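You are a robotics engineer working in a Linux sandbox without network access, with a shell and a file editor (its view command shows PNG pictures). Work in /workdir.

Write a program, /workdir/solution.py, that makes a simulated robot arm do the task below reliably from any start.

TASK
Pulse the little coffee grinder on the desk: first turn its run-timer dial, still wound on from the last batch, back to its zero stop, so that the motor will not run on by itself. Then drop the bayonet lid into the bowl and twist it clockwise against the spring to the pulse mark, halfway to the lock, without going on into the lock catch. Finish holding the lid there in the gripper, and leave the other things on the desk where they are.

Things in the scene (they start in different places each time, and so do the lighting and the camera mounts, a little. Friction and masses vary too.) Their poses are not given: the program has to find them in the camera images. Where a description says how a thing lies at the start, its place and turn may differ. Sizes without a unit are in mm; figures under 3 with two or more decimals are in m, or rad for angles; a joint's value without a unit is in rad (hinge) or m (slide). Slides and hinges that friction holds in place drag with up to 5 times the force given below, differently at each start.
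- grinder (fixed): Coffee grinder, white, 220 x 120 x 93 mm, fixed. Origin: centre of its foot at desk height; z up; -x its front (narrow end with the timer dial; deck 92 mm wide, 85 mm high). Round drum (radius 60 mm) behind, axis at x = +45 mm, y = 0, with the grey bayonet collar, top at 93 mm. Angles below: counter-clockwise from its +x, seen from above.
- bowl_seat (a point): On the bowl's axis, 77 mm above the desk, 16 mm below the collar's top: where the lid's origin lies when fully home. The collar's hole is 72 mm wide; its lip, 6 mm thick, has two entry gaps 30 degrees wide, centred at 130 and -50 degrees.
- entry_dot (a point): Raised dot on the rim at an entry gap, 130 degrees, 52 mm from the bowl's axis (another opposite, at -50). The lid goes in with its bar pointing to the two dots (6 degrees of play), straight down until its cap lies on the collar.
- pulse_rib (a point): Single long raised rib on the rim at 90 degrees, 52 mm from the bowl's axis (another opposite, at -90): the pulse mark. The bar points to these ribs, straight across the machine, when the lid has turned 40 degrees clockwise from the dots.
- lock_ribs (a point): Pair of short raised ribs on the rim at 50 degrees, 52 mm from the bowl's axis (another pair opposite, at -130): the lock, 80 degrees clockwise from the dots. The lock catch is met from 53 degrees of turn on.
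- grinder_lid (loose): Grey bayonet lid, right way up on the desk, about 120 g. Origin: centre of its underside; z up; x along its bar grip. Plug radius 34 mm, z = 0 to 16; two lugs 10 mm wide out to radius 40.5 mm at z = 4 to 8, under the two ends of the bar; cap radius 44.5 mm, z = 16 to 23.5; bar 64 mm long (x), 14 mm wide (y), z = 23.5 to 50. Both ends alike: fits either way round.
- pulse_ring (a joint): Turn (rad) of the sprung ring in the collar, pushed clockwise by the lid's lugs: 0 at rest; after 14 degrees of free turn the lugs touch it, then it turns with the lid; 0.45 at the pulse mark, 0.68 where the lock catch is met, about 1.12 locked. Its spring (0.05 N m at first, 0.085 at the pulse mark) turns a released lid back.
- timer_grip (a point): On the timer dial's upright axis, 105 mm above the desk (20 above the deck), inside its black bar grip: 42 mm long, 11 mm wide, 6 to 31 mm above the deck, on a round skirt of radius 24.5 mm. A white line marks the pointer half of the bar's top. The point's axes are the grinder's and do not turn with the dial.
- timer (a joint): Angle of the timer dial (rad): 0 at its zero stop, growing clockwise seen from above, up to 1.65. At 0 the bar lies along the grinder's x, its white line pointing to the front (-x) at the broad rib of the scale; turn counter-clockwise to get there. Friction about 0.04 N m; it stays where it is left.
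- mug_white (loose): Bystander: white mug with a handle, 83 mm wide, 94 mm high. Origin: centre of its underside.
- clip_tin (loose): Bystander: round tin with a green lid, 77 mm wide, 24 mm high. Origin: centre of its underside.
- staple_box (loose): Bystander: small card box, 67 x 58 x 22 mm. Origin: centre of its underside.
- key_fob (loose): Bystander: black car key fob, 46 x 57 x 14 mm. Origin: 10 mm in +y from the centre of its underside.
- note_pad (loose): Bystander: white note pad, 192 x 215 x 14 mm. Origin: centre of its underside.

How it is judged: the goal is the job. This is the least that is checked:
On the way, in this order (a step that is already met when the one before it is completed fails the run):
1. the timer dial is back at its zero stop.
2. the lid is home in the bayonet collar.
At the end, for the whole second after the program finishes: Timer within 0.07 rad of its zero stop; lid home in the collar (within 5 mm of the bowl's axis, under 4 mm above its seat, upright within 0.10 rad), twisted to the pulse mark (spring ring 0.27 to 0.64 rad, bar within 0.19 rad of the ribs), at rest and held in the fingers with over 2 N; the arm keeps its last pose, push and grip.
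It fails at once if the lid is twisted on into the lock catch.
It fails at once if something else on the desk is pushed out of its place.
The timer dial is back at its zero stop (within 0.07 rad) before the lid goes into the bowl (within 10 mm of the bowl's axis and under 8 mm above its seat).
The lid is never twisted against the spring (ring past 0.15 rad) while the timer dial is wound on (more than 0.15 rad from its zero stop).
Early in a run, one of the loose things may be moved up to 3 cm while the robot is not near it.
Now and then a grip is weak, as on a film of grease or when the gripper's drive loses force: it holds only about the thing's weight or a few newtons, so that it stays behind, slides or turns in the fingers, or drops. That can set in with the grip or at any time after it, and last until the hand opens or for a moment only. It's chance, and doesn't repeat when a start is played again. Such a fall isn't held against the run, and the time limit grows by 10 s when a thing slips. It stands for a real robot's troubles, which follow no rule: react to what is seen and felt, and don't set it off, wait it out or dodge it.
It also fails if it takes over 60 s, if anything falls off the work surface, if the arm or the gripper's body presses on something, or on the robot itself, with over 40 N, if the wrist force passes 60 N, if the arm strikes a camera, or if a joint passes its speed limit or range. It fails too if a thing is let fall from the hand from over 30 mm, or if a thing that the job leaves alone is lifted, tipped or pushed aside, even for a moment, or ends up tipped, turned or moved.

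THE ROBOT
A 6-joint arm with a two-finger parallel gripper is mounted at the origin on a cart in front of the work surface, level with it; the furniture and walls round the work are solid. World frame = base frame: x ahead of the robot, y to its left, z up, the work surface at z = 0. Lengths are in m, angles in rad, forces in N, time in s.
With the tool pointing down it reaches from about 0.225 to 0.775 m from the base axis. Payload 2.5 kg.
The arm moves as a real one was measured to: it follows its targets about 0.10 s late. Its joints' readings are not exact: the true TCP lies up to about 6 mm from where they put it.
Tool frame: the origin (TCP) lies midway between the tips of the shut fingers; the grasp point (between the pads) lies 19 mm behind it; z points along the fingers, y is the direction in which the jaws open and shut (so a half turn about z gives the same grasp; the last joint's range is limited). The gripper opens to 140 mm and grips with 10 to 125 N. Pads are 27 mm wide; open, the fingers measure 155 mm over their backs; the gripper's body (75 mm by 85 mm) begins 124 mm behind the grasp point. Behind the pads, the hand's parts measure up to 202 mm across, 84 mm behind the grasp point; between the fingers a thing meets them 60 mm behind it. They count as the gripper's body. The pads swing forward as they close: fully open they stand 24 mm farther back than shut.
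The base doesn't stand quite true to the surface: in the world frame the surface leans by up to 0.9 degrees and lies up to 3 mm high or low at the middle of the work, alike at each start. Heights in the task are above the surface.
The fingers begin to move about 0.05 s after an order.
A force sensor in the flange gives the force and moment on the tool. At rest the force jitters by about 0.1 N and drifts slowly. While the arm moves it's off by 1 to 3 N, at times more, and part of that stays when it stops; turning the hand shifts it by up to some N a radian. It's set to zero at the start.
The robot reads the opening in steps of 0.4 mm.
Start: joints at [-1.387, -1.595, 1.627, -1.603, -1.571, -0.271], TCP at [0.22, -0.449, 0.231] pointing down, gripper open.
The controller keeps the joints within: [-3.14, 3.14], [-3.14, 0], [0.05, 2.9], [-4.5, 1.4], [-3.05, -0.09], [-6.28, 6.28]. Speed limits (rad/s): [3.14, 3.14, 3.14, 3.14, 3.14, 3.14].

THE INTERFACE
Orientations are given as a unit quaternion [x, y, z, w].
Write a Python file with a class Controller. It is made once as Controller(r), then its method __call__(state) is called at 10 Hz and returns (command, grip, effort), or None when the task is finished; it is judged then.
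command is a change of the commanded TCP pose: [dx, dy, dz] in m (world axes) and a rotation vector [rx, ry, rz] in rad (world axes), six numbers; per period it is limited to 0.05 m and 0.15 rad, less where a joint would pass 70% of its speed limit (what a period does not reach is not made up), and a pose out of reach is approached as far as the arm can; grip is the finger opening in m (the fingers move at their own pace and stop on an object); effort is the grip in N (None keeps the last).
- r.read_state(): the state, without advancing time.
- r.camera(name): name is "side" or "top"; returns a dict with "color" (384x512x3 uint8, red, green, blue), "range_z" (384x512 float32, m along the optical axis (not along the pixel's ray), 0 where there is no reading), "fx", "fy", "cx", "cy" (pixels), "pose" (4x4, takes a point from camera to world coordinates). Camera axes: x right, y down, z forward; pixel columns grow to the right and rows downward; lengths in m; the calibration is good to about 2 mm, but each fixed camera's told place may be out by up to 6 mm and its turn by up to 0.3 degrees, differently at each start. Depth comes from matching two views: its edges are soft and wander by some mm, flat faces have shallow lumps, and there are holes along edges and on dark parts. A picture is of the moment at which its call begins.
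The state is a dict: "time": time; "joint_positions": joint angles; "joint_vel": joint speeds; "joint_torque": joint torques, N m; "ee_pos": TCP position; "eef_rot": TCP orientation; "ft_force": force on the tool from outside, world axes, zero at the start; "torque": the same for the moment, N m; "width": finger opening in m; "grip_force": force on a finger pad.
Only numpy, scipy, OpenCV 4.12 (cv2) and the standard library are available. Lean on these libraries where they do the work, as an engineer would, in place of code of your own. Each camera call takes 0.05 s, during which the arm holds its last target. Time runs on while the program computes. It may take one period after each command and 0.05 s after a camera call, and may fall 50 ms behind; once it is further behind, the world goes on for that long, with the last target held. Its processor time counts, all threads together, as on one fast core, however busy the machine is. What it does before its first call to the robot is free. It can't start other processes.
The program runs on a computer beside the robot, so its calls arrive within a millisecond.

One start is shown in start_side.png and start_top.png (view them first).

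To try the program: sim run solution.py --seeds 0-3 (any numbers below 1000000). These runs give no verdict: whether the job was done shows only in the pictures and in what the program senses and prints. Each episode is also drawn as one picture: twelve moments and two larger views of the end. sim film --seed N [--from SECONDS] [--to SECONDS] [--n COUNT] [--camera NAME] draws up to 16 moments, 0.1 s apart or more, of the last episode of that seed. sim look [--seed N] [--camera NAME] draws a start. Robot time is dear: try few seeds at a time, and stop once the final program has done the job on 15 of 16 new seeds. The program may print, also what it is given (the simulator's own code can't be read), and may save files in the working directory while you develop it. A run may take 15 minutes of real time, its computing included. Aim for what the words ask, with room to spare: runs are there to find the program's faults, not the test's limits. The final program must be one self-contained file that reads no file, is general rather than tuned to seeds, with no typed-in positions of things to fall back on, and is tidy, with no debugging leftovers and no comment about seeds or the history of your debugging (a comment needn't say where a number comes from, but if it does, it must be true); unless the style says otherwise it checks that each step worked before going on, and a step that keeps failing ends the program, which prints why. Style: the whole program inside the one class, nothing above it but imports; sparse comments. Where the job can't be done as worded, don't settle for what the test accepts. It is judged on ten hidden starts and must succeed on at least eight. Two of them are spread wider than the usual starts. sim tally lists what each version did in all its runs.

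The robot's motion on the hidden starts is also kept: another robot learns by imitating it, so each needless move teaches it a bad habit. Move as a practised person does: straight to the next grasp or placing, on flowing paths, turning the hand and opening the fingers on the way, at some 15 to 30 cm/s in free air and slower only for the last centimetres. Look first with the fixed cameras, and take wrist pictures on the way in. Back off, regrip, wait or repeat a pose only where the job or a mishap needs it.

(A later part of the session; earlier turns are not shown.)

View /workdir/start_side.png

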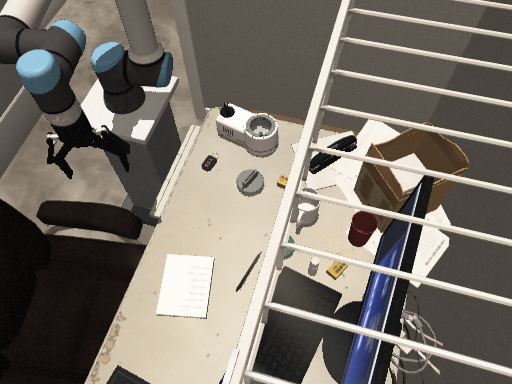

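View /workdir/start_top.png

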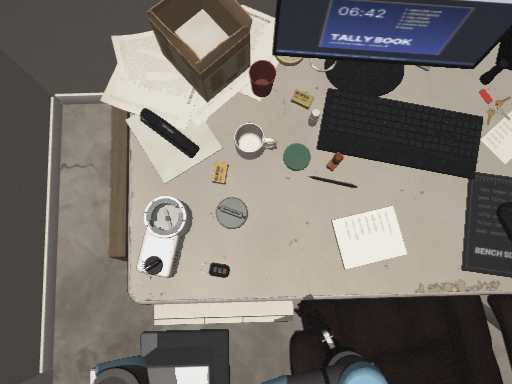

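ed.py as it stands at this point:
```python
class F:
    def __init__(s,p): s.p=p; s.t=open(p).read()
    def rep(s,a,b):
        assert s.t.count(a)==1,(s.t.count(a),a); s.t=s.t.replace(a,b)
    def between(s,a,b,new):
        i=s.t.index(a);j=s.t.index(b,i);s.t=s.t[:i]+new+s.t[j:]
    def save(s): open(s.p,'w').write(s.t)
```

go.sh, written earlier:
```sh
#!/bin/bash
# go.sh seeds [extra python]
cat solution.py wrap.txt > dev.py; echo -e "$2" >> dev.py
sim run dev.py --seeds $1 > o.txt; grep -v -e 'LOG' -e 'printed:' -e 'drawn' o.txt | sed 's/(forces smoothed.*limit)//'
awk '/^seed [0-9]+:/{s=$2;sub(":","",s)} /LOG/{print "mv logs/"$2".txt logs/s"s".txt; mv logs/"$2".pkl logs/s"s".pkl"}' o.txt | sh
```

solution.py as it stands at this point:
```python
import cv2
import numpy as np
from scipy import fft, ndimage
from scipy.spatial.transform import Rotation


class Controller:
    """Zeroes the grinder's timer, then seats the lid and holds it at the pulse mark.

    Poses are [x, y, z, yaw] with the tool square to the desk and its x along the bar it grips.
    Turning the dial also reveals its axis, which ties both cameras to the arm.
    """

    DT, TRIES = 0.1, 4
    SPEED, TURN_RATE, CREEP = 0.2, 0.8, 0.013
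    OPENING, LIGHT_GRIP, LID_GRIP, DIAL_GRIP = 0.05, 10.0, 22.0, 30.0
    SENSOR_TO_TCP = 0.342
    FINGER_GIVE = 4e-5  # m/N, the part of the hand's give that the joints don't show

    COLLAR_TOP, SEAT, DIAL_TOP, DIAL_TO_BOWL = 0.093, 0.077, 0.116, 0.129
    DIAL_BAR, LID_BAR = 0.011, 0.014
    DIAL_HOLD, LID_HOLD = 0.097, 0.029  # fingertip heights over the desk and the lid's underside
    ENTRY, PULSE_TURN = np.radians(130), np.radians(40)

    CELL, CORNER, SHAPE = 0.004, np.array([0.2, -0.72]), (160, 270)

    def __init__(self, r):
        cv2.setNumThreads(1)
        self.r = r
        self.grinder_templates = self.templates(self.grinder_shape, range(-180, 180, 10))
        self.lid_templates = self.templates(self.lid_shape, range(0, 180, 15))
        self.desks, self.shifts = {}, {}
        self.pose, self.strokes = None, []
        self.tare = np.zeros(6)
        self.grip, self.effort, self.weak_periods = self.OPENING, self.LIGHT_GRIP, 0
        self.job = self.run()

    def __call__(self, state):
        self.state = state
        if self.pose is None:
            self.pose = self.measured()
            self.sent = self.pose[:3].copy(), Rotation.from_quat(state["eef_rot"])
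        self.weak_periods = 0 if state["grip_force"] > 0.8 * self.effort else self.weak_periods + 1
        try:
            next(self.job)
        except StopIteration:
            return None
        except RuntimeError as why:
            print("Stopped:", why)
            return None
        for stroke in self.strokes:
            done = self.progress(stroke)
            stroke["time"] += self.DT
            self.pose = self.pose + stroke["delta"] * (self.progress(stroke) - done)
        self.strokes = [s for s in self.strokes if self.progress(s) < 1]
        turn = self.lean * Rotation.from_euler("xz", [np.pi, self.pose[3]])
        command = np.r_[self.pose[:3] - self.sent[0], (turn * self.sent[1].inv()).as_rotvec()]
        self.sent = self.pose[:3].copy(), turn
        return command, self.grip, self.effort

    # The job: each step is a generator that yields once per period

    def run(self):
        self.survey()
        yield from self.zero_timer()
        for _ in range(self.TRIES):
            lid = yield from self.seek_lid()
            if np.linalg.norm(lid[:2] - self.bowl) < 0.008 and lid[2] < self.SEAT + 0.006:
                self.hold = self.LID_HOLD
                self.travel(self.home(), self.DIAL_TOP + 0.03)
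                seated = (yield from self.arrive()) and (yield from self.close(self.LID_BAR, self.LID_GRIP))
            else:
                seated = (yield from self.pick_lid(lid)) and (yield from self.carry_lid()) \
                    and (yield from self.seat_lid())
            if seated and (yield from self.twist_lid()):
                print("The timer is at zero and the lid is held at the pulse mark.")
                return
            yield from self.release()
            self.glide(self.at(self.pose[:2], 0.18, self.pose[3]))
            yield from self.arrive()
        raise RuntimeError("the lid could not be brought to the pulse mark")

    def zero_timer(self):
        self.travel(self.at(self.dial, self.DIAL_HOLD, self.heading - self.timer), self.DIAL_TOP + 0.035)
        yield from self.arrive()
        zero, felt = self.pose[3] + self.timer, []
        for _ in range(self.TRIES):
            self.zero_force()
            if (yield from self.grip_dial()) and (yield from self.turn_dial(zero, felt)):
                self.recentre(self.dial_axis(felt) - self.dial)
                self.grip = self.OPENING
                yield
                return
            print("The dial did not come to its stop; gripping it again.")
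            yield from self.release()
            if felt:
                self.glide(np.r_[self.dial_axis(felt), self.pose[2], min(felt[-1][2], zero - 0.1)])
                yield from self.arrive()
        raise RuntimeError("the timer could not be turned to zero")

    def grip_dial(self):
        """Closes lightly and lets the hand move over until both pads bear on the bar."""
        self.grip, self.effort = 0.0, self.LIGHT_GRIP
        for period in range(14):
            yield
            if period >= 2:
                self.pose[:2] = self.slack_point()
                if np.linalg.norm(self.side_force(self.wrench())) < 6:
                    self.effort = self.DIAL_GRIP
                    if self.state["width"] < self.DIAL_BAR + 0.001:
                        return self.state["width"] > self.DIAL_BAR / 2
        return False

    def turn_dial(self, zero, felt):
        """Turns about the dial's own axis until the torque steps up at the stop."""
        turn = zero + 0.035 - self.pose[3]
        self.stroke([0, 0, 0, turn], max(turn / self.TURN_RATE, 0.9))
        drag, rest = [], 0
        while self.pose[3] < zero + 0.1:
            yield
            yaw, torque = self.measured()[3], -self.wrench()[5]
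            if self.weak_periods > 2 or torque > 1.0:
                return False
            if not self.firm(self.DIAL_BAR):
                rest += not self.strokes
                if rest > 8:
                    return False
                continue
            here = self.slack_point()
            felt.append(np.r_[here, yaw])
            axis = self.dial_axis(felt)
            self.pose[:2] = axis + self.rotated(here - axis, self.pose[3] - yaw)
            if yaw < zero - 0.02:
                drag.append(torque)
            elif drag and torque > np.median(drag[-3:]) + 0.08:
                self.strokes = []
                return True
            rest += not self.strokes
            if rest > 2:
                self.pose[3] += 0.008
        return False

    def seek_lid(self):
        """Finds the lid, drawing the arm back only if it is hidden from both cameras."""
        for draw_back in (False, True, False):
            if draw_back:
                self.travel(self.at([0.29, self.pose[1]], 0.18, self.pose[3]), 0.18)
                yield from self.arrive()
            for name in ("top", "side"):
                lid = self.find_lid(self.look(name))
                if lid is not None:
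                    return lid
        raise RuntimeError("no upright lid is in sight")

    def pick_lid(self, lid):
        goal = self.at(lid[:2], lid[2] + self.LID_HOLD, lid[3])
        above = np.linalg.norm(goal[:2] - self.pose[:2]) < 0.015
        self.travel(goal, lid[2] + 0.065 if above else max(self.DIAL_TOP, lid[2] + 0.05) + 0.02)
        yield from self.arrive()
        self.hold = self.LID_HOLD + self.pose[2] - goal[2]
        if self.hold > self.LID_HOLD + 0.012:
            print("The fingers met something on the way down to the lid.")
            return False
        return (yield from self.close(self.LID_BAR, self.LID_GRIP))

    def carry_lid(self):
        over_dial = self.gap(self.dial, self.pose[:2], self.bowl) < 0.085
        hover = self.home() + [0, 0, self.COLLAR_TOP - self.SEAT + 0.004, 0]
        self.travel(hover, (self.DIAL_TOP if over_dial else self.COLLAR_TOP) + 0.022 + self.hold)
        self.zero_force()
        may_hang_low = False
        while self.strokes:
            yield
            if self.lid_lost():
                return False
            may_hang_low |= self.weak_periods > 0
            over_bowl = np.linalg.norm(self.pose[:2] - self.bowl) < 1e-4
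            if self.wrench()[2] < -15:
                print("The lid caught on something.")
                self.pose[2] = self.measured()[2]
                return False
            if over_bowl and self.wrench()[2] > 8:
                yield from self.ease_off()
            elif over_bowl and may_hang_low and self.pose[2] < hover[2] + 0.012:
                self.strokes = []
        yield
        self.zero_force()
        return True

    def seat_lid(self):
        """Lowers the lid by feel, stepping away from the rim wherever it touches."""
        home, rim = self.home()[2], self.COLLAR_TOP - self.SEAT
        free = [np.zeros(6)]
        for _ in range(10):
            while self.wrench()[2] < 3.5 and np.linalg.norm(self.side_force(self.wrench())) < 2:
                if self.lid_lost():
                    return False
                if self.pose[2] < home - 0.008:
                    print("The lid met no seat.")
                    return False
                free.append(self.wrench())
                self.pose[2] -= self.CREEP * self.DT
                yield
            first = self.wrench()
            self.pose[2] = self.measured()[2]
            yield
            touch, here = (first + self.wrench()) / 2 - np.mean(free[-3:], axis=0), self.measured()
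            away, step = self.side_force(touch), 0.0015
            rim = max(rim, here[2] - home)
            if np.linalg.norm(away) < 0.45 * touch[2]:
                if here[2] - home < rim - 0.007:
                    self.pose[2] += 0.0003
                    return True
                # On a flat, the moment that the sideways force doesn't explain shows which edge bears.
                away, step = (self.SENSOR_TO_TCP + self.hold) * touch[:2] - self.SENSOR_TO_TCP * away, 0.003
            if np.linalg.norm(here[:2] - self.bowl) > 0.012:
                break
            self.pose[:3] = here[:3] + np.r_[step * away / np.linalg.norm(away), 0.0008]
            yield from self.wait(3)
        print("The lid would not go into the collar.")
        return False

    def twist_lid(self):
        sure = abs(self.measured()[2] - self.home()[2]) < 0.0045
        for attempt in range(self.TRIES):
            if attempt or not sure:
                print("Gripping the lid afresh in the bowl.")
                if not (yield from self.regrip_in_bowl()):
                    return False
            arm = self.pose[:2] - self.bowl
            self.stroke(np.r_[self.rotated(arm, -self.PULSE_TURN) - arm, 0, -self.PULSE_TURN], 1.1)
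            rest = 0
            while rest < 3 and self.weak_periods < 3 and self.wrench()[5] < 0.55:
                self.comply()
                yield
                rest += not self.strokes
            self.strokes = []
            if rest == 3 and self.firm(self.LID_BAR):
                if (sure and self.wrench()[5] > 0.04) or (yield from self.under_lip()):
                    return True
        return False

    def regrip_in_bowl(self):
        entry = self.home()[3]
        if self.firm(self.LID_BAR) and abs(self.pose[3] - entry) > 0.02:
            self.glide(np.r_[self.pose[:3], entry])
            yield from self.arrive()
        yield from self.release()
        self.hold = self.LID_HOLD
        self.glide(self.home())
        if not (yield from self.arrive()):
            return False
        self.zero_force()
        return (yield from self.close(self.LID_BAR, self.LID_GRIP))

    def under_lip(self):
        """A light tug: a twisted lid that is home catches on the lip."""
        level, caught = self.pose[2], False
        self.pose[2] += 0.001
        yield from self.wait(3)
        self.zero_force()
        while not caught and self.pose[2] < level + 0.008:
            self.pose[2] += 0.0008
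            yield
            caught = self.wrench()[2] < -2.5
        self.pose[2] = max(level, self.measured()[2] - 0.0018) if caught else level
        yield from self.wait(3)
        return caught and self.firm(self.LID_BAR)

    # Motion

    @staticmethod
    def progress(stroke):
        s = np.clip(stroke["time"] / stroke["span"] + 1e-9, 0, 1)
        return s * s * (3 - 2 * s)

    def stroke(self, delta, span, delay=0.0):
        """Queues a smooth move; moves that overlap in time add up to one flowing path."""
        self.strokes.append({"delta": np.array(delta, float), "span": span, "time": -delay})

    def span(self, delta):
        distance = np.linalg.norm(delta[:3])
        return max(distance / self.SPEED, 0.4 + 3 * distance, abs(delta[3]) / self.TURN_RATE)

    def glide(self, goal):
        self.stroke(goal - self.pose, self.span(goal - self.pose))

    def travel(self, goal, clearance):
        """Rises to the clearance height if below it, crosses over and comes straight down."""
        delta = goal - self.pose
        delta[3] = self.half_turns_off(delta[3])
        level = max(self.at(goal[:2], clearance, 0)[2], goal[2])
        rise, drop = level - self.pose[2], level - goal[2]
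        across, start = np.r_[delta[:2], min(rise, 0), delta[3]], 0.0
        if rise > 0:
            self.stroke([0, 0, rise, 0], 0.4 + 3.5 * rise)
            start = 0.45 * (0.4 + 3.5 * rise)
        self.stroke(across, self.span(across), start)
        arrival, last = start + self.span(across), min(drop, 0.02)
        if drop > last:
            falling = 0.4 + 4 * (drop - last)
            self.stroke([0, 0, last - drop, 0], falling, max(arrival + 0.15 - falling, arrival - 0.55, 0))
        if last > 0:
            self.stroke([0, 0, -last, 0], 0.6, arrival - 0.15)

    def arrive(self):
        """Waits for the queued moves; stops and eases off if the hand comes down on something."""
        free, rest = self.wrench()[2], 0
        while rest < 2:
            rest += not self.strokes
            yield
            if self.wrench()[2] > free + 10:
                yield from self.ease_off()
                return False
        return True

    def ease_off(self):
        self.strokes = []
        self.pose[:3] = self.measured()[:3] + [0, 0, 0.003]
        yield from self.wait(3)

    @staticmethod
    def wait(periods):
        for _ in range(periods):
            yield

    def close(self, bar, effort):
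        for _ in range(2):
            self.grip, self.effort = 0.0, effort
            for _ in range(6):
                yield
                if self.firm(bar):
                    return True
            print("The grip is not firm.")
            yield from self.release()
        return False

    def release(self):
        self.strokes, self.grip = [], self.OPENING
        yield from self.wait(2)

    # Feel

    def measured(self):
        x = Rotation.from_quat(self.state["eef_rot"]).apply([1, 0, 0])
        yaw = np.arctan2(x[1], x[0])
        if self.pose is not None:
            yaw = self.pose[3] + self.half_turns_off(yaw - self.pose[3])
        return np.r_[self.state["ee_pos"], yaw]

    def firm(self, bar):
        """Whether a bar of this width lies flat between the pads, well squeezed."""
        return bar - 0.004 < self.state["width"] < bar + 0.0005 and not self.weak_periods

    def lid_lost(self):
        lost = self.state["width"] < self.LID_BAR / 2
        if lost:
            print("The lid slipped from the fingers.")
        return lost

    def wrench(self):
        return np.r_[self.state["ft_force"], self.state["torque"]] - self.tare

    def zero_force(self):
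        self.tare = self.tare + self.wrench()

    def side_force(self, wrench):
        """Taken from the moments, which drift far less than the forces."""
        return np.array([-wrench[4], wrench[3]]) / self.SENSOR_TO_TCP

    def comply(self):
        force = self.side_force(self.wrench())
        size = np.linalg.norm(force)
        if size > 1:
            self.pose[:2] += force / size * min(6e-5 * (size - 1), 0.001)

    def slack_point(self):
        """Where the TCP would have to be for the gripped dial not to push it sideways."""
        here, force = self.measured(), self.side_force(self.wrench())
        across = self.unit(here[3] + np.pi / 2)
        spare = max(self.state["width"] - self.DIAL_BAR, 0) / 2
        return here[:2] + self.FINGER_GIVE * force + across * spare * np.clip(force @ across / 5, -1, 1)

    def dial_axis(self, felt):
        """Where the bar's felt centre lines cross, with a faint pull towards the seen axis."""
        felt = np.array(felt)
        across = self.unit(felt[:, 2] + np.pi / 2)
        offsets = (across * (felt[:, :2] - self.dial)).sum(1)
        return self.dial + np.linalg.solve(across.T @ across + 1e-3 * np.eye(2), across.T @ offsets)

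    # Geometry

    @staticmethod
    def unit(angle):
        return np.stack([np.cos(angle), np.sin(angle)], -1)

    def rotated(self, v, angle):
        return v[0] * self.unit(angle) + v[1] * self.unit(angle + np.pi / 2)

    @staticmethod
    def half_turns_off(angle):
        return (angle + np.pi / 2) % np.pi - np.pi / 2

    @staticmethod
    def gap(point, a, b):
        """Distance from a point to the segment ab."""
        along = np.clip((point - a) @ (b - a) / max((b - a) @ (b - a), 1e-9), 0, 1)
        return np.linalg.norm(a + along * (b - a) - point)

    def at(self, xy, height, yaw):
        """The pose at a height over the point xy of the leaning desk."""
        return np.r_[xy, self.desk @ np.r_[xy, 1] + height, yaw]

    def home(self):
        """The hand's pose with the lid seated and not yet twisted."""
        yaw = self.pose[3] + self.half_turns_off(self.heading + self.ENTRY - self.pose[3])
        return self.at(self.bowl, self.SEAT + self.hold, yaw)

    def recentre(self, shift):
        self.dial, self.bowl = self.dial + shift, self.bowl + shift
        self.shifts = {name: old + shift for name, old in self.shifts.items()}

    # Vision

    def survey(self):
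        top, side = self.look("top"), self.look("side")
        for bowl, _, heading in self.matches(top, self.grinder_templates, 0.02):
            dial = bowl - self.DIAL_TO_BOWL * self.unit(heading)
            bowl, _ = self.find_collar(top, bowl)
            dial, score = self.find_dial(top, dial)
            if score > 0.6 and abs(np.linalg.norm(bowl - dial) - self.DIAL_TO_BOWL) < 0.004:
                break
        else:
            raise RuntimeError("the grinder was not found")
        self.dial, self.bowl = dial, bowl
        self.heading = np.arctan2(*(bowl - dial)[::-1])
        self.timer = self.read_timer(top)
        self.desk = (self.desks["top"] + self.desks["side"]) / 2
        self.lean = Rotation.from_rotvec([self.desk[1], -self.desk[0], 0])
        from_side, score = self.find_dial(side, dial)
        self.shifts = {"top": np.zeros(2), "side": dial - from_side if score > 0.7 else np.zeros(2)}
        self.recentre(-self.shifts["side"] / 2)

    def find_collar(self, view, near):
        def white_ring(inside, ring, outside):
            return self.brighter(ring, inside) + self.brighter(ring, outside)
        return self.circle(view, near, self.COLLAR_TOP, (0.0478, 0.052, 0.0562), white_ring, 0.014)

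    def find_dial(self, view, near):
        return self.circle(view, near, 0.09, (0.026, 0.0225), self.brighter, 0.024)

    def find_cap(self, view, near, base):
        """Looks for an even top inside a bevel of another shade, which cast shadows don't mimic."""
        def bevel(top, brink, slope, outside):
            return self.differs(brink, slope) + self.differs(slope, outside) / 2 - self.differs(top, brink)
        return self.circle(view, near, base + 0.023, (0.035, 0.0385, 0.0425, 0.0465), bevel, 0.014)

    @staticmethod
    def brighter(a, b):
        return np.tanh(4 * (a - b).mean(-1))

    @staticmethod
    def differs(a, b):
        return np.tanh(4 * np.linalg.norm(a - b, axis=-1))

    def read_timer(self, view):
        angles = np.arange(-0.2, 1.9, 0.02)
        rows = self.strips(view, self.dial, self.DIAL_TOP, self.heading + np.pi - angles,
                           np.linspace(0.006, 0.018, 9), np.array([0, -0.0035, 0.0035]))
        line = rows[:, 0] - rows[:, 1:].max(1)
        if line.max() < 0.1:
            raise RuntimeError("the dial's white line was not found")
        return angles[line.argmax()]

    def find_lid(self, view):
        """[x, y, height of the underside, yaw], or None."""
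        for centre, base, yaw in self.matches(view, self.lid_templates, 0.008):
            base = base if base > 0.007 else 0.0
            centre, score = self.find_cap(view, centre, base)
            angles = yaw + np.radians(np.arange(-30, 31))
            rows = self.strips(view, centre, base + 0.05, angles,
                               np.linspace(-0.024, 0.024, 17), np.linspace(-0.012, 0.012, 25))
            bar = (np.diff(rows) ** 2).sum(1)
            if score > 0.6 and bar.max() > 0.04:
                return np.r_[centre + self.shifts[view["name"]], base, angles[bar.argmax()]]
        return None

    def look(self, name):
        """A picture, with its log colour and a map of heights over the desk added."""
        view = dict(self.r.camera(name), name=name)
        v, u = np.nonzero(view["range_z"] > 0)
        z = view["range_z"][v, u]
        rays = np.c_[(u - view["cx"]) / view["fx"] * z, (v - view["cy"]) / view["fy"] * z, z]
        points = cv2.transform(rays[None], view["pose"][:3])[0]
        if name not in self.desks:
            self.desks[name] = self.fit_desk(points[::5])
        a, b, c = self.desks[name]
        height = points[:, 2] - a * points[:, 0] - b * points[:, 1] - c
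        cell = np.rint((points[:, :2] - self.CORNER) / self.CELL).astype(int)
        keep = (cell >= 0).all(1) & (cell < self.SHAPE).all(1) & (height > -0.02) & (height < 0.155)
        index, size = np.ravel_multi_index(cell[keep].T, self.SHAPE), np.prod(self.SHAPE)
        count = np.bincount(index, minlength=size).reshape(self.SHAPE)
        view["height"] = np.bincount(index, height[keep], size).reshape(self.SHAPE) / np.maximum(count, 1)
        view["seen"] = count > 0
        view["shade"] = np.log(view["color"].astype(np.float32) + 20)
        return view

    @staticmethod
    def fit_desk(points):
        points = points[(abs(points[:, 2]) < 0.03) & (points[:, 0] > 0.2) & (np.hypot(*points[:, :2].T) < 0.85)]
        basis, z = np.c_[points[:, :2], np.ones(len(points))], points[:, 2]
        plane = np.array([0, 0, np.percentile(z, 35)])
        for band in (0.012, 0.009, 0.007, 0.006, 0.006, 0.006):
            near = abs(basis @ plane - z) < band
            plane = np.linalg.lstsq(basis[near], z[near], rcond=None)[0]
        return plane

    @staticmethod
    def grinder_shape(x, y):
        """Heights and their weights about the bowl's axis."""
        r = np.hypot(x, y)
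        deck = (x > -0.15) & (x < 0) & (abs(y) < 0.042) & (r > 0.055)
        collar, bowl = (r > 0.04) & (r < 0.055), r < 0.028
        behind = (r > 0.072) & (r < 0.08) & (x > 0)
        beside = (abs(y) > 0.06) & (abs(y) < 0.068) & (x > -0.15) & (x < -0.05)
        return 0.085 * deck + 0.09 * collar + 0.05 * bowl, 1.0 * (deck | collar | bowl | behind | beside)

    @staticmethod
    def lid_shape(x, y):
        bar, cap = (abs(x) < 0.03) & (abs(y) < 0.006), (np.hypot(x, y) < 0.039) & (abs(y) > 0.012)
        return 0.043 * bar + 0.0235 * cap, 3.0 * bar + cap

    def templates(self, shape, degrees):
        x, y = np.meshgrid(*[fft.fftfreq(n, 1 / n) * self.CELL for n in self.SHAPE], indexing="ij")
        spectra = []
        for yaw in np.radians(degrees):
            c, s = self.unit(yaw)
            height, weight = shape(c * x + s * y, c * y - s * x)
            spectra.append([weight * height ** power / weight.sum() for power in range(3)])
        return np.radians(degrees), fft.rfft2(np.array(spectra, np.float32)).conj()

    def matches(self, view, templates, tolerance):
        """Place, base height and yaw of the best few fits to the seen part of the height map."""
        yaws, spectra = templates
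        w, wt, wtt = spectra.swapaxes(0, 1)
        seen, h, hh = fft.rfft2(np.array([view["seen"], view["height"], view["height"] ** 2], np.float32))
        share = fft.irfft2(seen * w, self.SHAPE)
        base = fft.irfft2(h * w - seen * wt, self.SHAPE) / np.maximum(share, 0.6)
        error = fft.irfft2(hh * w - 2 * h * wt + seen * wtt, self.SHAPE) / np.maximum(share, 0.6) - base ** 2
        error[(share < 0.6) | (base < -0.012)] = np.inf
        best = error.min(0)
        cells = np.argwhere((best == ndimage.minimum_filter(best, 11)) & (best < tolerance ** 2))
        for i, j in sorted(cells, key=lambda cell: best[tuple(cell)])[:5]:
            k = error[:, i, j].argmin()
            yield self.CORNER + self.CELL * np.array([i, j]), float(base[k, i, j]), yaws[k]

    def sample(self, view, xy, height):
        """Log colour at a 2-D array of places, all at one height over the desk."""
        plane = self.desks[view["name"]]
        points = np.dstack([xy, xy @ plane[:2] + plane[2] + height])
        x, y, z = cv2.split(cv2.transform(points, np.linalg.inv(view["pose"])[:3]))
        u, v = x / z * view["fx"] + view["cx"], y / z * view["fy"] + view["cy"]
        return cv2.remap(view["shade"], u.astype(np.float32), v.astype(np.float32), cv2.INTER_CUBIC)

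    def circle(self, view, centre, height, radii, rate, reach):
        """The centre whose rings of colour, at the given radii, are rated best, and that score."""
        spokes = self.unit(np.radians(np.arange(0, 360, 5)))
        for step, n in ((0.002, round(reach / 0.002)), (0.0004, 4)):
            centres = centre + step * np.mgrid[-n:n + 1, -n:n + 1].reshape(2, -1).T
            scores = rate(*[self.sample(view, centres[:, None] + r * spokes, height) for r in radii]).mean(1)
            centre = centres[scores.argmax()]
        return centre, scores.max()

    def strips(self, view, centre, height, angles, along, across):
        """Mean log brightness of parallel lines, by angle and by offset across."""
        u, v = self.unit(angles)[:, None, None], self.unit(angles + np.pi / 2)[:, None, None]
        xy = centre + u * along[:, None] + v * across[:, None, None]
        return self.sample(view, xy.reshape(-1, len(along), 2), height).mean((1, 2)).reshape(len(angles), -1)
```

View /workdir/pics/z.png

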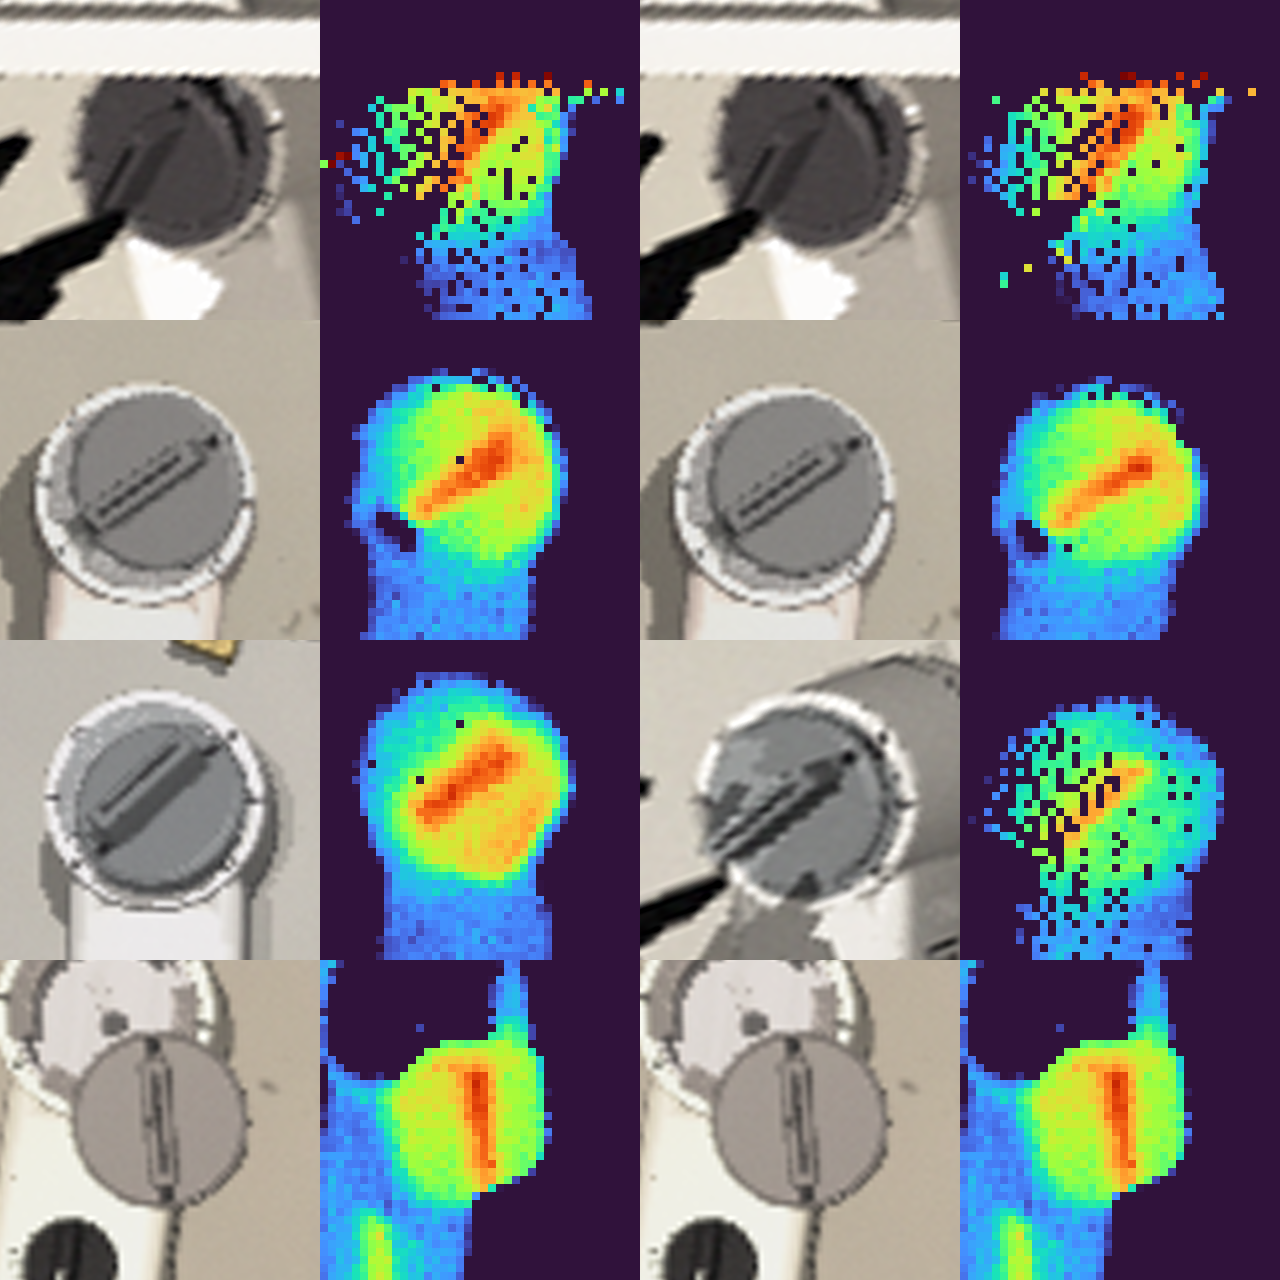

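```bash
cd /workdir; python3 - <<'E'
from ed import F
f=F('solution.py')
f.between("    def run(self):","    def zero_timer",'''    def run(self):
        self.survey()
        yield from self.zero_timer()
        lid = yield from self.seek_lid()
        spot = lid[:2]
        for _ in range(self.ROUNDS):
            seated = False
            if lid[2] < self.SEAT + 0.006 and np.linalg.norm(lid[:2] - self.bowl) < 0.008:
                self.hold = self.LID_HOLD
                self.travel(self.home(), self.DIAL_TOP + 0.03)
                seated = yield from self.grip_in_bowl()
            elif (yield from self.pick_lid(lid)):
                if lid[2] > 0:
                    yield from self.level_lid(spot)
                else:
                    seated = yield from self.seat_lid()
            if seated and (yield from self.twist_lid()):
                print("The timer is at zero and the lid is held at the pulse mark.")
                return
            yield from self.release()
            self.glide(self.at(self.pose[:2], 0.18, self.pose[3]))
            yield from self.arrive()
            lid = yield from self.seek_lid()
        raise RuntimeError("the lid could not be brought to the pulse mark")

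''')
f.rep("DT, TRIES = 0.1, 4","DT, TRIES, ROUNDS = 0.1, 3, 6")
f.between("        return (yield from self.close(self.LID_BAR, self.LID_GRIP))\n\n    def carry_lid","            first = self.wrench()",'''        return (yield from self.grip_lid())

    def grip_lid(self):
        self.zero_force()
        for _ in range(2):
            self.grip, self.effort = 0.0, self.LID_GRIP
            for _ in range(6):
                yield
                if self.firm(self.LID_BAR):
                    return True
            print("The grip on the lid is not firm.")
            yield from self.release()
        return False

    def carry_lid(self, hover, margin):
        over_dial = self.gap(self.dial, self.pose[:2], hover[:2]) < 0.085
        self.travel(hover, (self.DIAL_TOP if over_dial else self.COLLAR_TOP) + margin + self.hold)
        may_hang_low = False
        while self.strokes:
            yield
            if self.lid_lost():
                return False
            if self.wrench()[2] < -15:
                print("The lid caught on something.")
                self.pose[2] = self.measured()[2]
                return False
            may_hang_low |= self.weak_periods > 0
            if np.linalg.norm(self.pose[:2] - hover[:2]) < 1e-4:
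                if self.wrench()[2] > 8:
                    yield from self.ease_off()
                elif may_hang_low and self.pose[2] < hover[2] + 0.012:
                    self.strokes = []
        yield
        self.zero_force()
        return True

    def lower_lid(self, floor, free):
        """Creeps down until the lid touches, adding the untouched sensor readings to free."""
        while self.wrench()[2] < 3.5 and np.linalg.norm(self.side_force(self.wrench())) < 2:
            if self.lid_lost():
                return False
            if self.pose[2] < floor:
                print("The lid met nothing to rest on.")
                return False
            free.append(self.wrench())
            self.pose[2] -= self.CREEP * self.DT
            yield
        return True

    def level_lid(self, spot):
        """A lid that fell on something is gripped askew, so it is first stood on the flat desk."""
        print("Standing the lid on the desk to level it.")
        hover = self.at(spot, self.hold + 0.02, self.home()[3])
        if (yield from self.carry_lid(hover, 0.035)):
            yield from self.lower_lid(hover[2] - 0.035, [])
            self.pose[2] = self.measured()[2]

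    def seat_lid(self):
        """Lowers the lid by feel, stepping away from the rim wherever it touches."""
        rim = self.COLLAR_TOP - self.SEAT
        if not (yield from self.carry_lid(self.home() + [0, 0, rim + 0.004, 0], 0.022)):
            return False
        home, free = self.home()[2], [np.zeros(6)]
        for _ in range(7):
            if not (yield from self.lower_lid(home - 0.008, free)):
                return False
''')
f.between("        self.glide(self.home())\n","    def under_lip",'''        self.glide(self.home())
        return (yield from self.grip_in_bowl())

    def grip_in_bowl(self):
        return (yield from self.arrive()) and (yield from self.grip_lid())

''')
f.between("    def close(self","    def release","")
f.save()
E
./go.sh 26-27 "Controller.FAULT=('lower_lid',1,.03);Controller.LAST=2;Controller.OFF=.012"; ./go.sh 28 "Controller.FAULT=('carry_lid',15,.03);Controller.LAST=3"
```

```text
seed 26: ran (35.9 s)
  peaks : {'wrist_N': 41.84, 'joint_speed': 0.49}
    shift [ 2.4 -2.4] dial [ 440.6 -297.6] bowl [ 566.8 -268. ] heading 0.230 timer 0.90
    shift [3.  1.8] dial [ 443.5 -295.8] bowl [ 569.8 -266.2] heading 0.230 timer 0.90
    t 4.1 lid top [494.1  18.5   0.   67. ]
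    t 9.8 fault over
    The lid would not go into the collar.
    t 14.6 lid top None
    t 14.6 lid side [ 573.4 -281.4   88.9  148. ]
    The grip on the lid is not firm.
    The grip on the lid is not firm.
    t 18.4 lid top None
    t 18.4 lid side [ 570.2 -267.8   88.9  151. ]
    Standing the lid on the desk to level it.
    t 24.6 lid top [506.2   6.2   0.  130. ]
    t 31.2 seated at [ 1.6 -0.7 -6.3]
    Gripping the lid afresh in the bowl.
    t 34.6 end Tz -0.029 w 12.9 g 23.1 dz 0.4 bar 0.000
    The timer is at zero and the lid is held at the pulse mark.
seed 27: ran (31.85 s)
  peaks : {'wrist_N': 20.14, 'joint_speed': 0.41}
    shift [-1.   0.2] dial [ 406.4 -301.4] bowl [ 535.4 -315.4] heading -0.108 timer 1.28
    shift [-3.6  4.5] dial [ 402.7 -296.9] bowl [ 531.8 -310.9] heading -0.108 timer 1.28
    t 4.4 lid top [ 494.3 -194.2    0.    47. ]
    t 9.7 fault over
    The lid would not go into the collar.
    t 14.6 lid top None
    t 14.6 lid side None
    t 16.1 lid top [ 535.8 -318.9   88.6  123. ]
    Standing the lid on the desk to level it.
    t 22.2 lid top None
    t 22.2 lid side None
    t 23.6 lid top [ 499.8 -198.1    0.   125. ]
    t 29.2 seated at [ 0.3 -0.3 -0.7]
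    t 30.6 end Tz 0.115 w 12.9 g 23.1 dz -0.4 bar 0.001
    The timer is at zero and the lid is held at the pulse mark.
2 run
seed 28: ran (31.5 s)
  peaks : {'wrist_N': 18.55, 'joint_speed': 0.37}
    shift [-0.4 -1.8] dial [ 422.2 -167.8] bowl [ 551.6 -169. ] heading -0.009 timer 0.78
    shift [ 0.3 -1.3] dial [ 422.5 -169.1] bowl [ 551.9 -170.3] heading -0.009 timer 0.78
    t 4.1 lid top [ 446.3 -403.9    0.   148. ]
    t 8.2 fault over
    The lid slipped from the fingers.
    t 9.4 lid top None
    t 9.4 lid side [ 559.1 -173.9   90.4  135. ]
    The grip on the lid is not firm.
    The grip on the lid is not firm.
    t 13.3 lid top None
    t 13.3 lid side None
    t 15.1 lid top [ 548.3 -175.9   89.   134. ]
    Standing the lid on the desk to level it.
    t 22.4 lid top None
    t 22.4 lid side [ 447.1 -405.5    0.   129. ]
    t 28.9 seated at [ 1.6 -2.3 -0.8]
    t 30.2 end Tz 0.122 w 12.9 g 22.8 dz -0.3 bar 0.001
    The timer is at zero and the lid is held at the pulse mark.
1 run
```

```bash
cd /workdir; f(){ awk -v a=$2 -v b=$3 '$1>a && $1<b' logs/s$1.txt | sed 's/  */ /g'; }; f 26 15.3 16.6; echo; f 26 22 23.6; echo; f 26 25.6 27.2; echo; f 26 30.2 31.4
```

```text
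15.35 pick_lid/arrive cmd [ 573.4 -281.4 119.1] 2.583 p [ 573.3 -281.3 128.3] 2.583 F [-0.2 -0.3 0.9] T [ 0.005 -0.021 -0.001] w 49.9 g 0.0
15.45 pick_lid/arrive cmd [ 573.4 -281.4 116.6] 2.583 p [ 573.3 -281.3 123. ] 2.583 F [-0. -0.3 1.6] T [-0.008 -0.022 -0.002] w 49.9 g 0.0
15.55 pick_lid/arrive cmd [ 573.4 -281.4 116.3] 2.583 p [ 573.3 -281.4 119.1] 2.583 F [-0.2 -0.5 1.4] T [-0.005 -0.027 0. ] w 49.9 g 0.0
15.65 pick_lid/arrive cmd [ 573.4 -281.4 116.3] 2.583 p [ 573.3 -281.3 116.8] 2.583 F [-0.2 -0.5 1.1] T [-0.004 -0.018 0.01 ] w 49.9 g 0.0
15.75 pick_lid/arrive cmd [ 573.4 -281.4 116.3] 2.583 p [ 573.3 -281.3 116.3] 2.583 F [-0.1 -0.6 1.2] T [-0.002 -0.024 0.009] w 49.9 g 0.0
15.85 pick_lid/grip_lid cmd [ 573.4 -281.4 116.3] 2.583 p [ 573.4 -281.4 116.3] 2.583 F [ 0. 0. -0.] T [0. 0. 0.] w 49.9 g 0.0
15.95 pick_lid/grip_lid cmd [ 573.4 -281.4 116.3] 2.583 p [ 573.4 -281.4 116.3] 2.583 F [ 0.1 -0.1 -0.1] T [-0.015 0.007 0.001] w 40.1 g 0.0
16.05 pick_lid/grip_lid cmd [ 573.4 -281.4 116.3] 2.583 p [ 575.9 -278.1 117.7] 2.585 F [12.7 41. 36.2] T [14.378 -4.192 -0.152] w 15.9 g 20.6
16.15 pick_lid/grip_lid cmd [ 573.4 -281.4 116.3] 2.583 p [ 576.2 -277.4 118.2] 2.586 F [ 9.8 28.4 23. ] T [10.341 -3.197 -0.202] w 15.1 g 21.1
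16.25 pick_lid/grip_lid cmd [ 573.4 -281.4 116.3] 2.583 p [ 576.2 -277.4 118.2] 2.586 F [ 9.8 28.3 23. ] T [10.293 -3.185 -0.192] w 15.1 g 21.1
16.35 pick_lid/grip_lid cmd [ 573.4 -281.4 116.3] 2.583 p [ 576.2 -277.4 118.2] 2.586 F [ 9.8 28.4 22.9] T [10.295 -3.186 -0.198] w 15.1 g 21.1
16.45 pick_lid/grip_lid/release/wait cmd [ 573.4 -281.4 116.3] 2.583 p [ 576.2 -277.4 118.2] 2.586 F [ 9.6 28.3 22.8] T [10.288 -3.187 -0.198] w 15.1 g 21.1
16.55 pick_lid/grip_lid/release/wait cmd [ 573.4 -281.4 116.3] 2.583 p [ 575. -279.1 117.8] 2.585 F [0.2 1.3 1.5] T [ 0.616 -0.294 -0.011] w 24.9 g 1.5

22.05 level_lid/carry_lid cmd [494.1 18.5 51.7] 2.499 p [493.8 18.6 60.3] 2.499 F [ 0.1 -0. -1.3] T [ 0.012 0.037 -0.014] w 12.5 g 26.6
22.15 level_lid/carry_lid cmd [494.1 18.5 50.8] 2.499 p [493.9 18.5 54.8] 2.499 F [-0.5 0.3 -1.4] T [-0.005 0.053 -0.027] w 12.5 g 26.6
22.25 level_lid/carry_lid cmd [494.1 18.5 50.8] 2.499 p [493.9 18.5 51.8] 2.499 F [-0.3 0.6 -1. ] T [0.007 0.012 0.008] w 12.5 g 26.6
22.35 level_lid/lower_lid cmd [494.1 18.5 49.5] 2.499 p [493.9 18.5 50.8] 2.499 F [ 0. -0. 0.] T [0. 0. 0.] w 12.5 g 26.6
22.45 level_lid/lower_lid cmd [494.1 18.5 48.2] 2.499 p [494. 18.5 50.4] 2.499 F [-0.1 -0.3 0.6] T [-0.006 0.006 -0.002] w 12.5 g 26.7
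22.55 level_lid/lower_lid cmd [494.1 18.5 46.9] 2.499 p [494. 18.5 49.2] 2.499 F [-0.2 -0.7 0. ] T [-0.006 0.017 -0.017] w 12.5 g 26.7
22.65 level_lid/lower_lid cmd [494.1 18.5 45.6] 2.499 p [494. 18.5 48. ] 2.499 F [-0.1 -0.5 0. ] T [-0.019 0.016 -0.013] w 12.5 g 26.7
22.75 level_lid/lower_lid cmd [494.1 18.5 44.3] 2.499 p [494. 18.5 46.7] 2.499 F [-0.2 -1. 0.1] T [-0.011 0.014 -0.032] w 12.5 g 26.7
22.85 level_lid/lower_lid cmd [494.1 18.5 43. ] 2.499 p [494. 18.5 45.4] 2.499 F [-0.5 -0.7 0.1] T [-0.014 0.006 -0.013] w 12.5 g 26.7
22.95 level_lid/lower_lid cmd [494.1 18.5 41.7] 2.499 p [494. 18.5 44.1] 2.499 F [-0.1 -0.7 0.1] T [-0.009 0.016 -0.021] w 12.5 g 26.7
23.05 level_lid/lower_lid cmd [494.1 18.5 40.4] 2.499 p [494. 18.5 42.8] 2.499 F [-0.3 -0.5 0. ] T [0.002 0.005 0.016] w 12.5 g 26.7
23.15 level_lid/lower_lid cmd [494.1 18.5 39.1] 2.499 p [494. 18.5 41.5] 2.499 F [-0.2 -0.6 0.1] T [-0.009 0.001 -0.015] w 12.5 g 26.7
23.25 release/wait cmd [494.1 18.5 40.3] 2.499 p [494.1 18.4 40.3] 2.499 F [-1.9 -0.8 8.3] T [0.022 0.581 0.007] w 12.5 g 27.5
23.35 release/wait cmd [494.1 18.5 40.3] 2.499 p [494.2 18.4 39.8] 2.499 F [-0.4 -0.7 0.4] T [-0.006 0.03 -0.008] w 22.7 g 0.0
23.45 arrive cmd [494.1 18.5 46.1] 2.499 p [494.1 18.5 40.2] 2.499 F [-0.3 -0.4 0.9] T [ 0.004 0.024 -0.012] w 47.2 g 0.0
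23.55 arrive cmd [494.1 18.5 61.3] 2.499 p [493.9 18.5 41.7] 2.499 F [-0.1 -0.5 -0.7] T [-0.012 0.026 0.002] w 49.9 g 0.0

25.70 pick_lid/arrive cmd [506.2 6.2 30.7] 2.269 p [506.1 6.3 30.9] 2.269 F [ 0.1 -0.5 0.6] T [-0.003 0.004 -0.008] w 49.9 g 0.0
25.80 pick_lid/grip_lid cmd [506.2 6.2 30.7] 2.269 p [506.1 6.2 30.7] 2.269 F [0. 0. 0.] T [0. 0. 0.] w 49.9 g 0.0
25.90 pick_lid/grip_lid cmd [506.2 6.2 30.7] 2.269 p [506.2 6.2 30.7] 2.269 F [ 0. -0. 0.] T [ 0.002 -0.013 0.009] w 40.1 g 0.0
26.00 pick_lid/grip_lid cmd [506.2 6.2 30.7] 2.269 p [506.1 6.2 30.7] 2.269 F [-0.6 -0.4 -0.4] T [-0.057 0.041 0.01 ] w 15.1 g 0.0
26.10 seat_lid/carry_lid cmd [506.2 6.2 35.6] 2.269 p [506.3 6.2 30.9] 2.269 F [0.2 0.1 2. ] T [ 0.008 -0.031 0.018] w 12.9 g 22.8
26.20 seat_lid/carry_lid cmd [506.2 6.2 48.5] 2.269 p [506. 6.3 31.9] 2.269 F [-0.2 0.3 -1.9] T [-0.005 0.026 0.001] w 12.9 g 22.6
26.30 seat_lid/carry_lid cmd [506.2 6.2 66.7] 2.269 p [505.8 6.3 38. ] 2.269 F [-0.4 -0.6 -2.7] T [0.007 0.042 0.005] w 12.9 g 22.6
26.40 seat_lid/carry_lid cmd [506.3 5.4 87.5] 2.270 p [505.9 6.3 51.1] 2.269 F [-0.6 -0.1 -2.4] T [ 0.015 0.036 -0.001] w 12.9 g 22.6
26.50 seat_lid/carry_lid cmd [508. -1.8 108.2] 2.276 p [506.2 6. 69.2] 2.269 F [-0.1 0.3 -1.3] T [0.02 0.039 0.007] w 12.9 g 22.6
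26.60 seat_lid/carry_lid cmd [511.3 -15.7 126.1] 2.287 p [506.9 3.7 89.7] 2.272 F [-0.4 0.9 -1.7] T [ 0.11 0.05 -0.009] w 12.9 g 22.6
26.70 seat_lid/carry_lid cmd [515.8 -35.1 138.4] 2.304 p [508.9 -4.4 109.7] 2.279 F [-0.9 1.3 -1.3] T [0.127 0.048 0.013] w 12.9 g 22.6
26.80 seat_lid/carry_lid cmd [521.3 -58.7 142.6] 2.324 p [512.4 -18.7 126.7] 2.291 F [-0.9 1.2 -0.7] T [0.114 0.031 0.037] w 12.9 g 22.6
26.90 seat_lid/carry_lid cmd [527.5 -85.3 142.6] 2.346 p [517.1 -38.3 137.8] 2.307 F [0.2 1.5 0.2] T [0.088 0.04 0.022] w 12.9 g 22.6
27.00 seat_lid/carry_lid cmd [ 534.2 -113.8 142.6] 2.370 p [522.6 -62. 142. ] 2.327 F [-0.9 1.5 -1.3] T [0.079 0.035 0.004] w 12.9 g 22.6
27.10 seat_lid/carry_lid cmd [ 541. -143. 142.6] 2.395 p [528.7 -88.5 142.6] 2.350 F [-1.5 1. -2. ] T [0.052 0.029 0.036] w 12.9 g 22.6

30.30 seat_lid/lower_lid cmd [ 569.8 -266.2 99.9] 2.499 p [ 569.9 -266.3 102.5] 2.499 F [-0.1 -0.2 3.4] T [-0.015 -0.003 -0.04 ] w 12.9 g 23.9
30.40 seat_lid/lower_lid cmd [ 569.8 -266.2 98.6] 2.499 p [ 569.9 -266.3 101.3] 2.499 F [ 0.2 -0.3 3.2] T [ 0.002 -0.02 -0.027] w 12.9 g 24.7
30.50 seat_lid cmd [ 569.8 -266.2 100. ] 2.499 p [ 569.9 -266.3 100. ] 2.499 F [ 0.3 -0.4 3.5] T [ 0.038 -0.052 -0.025] w 12.9 g 25.5
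30.60 seat_lid/wait cmd [ 571.2 -266.8 100.1] 2.499 p [ 569.9 -266.2 99.3] 2.499 F [ 0.7 -0.9 0.9] T [-0.193 -0.25 -0.025] w 12.9 g 25.7
30.70 seat_lid/wait cmd [ 571.2 -266.8 100.1] 2.499 p [ 570.1 -266.3 99.8] 2.499 F [-0.2 -0.4 -0.1] T [ 0.014 0.002 -0.03 ] w 12.9 g 25.6
30.80 seat_lid/wait cmd [ 571.2 -266.8 100.1] 2.499 p [ 571. -266.7 100. ] 2.499 F [ 0. -0.3 -0.1] T [-0.009 -0.037 -0.025] w 12.9 g 25.6
30.90 seat_lid/lower_lid cmd [ 571.2 -266.8 98.8] 2.499 p [ 571.2 -266.8 100. ] 2.499 F [-0.4 -0.2 -0.5] T [-0.014 0. -0.015] w 12.9 g 25.6
31.00 seat_lid/lower_lid cmd [ 571.2 -266.8 97.5] 2.499 p [ 571.2 -266.8 99.7] 2.499 F [-0.3 -0.2 -0. ] T [-0.019 0.011 -0.033] w 12.9 g 25.6
31.10 seat_lid cmd [ 571.2 -266.8 98.8] 2.499 p [ 571.3 -266.9 98.8] 2.499 F [-0.4 0.1 3.6] T [ 0.058 0.05 -0.032] w 12.9 g 26.3
31.20 twist_lid/twist_lid/regrip_in_bowl/release/wait cmd [ 571.2 -266.8 99.1] 2.499 p [ 571.4 -266.9 98.2] 2.499 F [ 0.1 -0.9 0.9] T [-0.061 -0.062 -0.025] w 12.9 g 26.4
31.30 twist_lid/twist_lid/regrip_in_bowl/release/wait cmd [ 571.2 -266.8 99.1] 2.499 p [ 571.2 -266.8 98.7] 2.499 F [ 0.2 -0.4 0.5] T [-0.019 -0.005 -0.032] w 22.7 g 0.0
```

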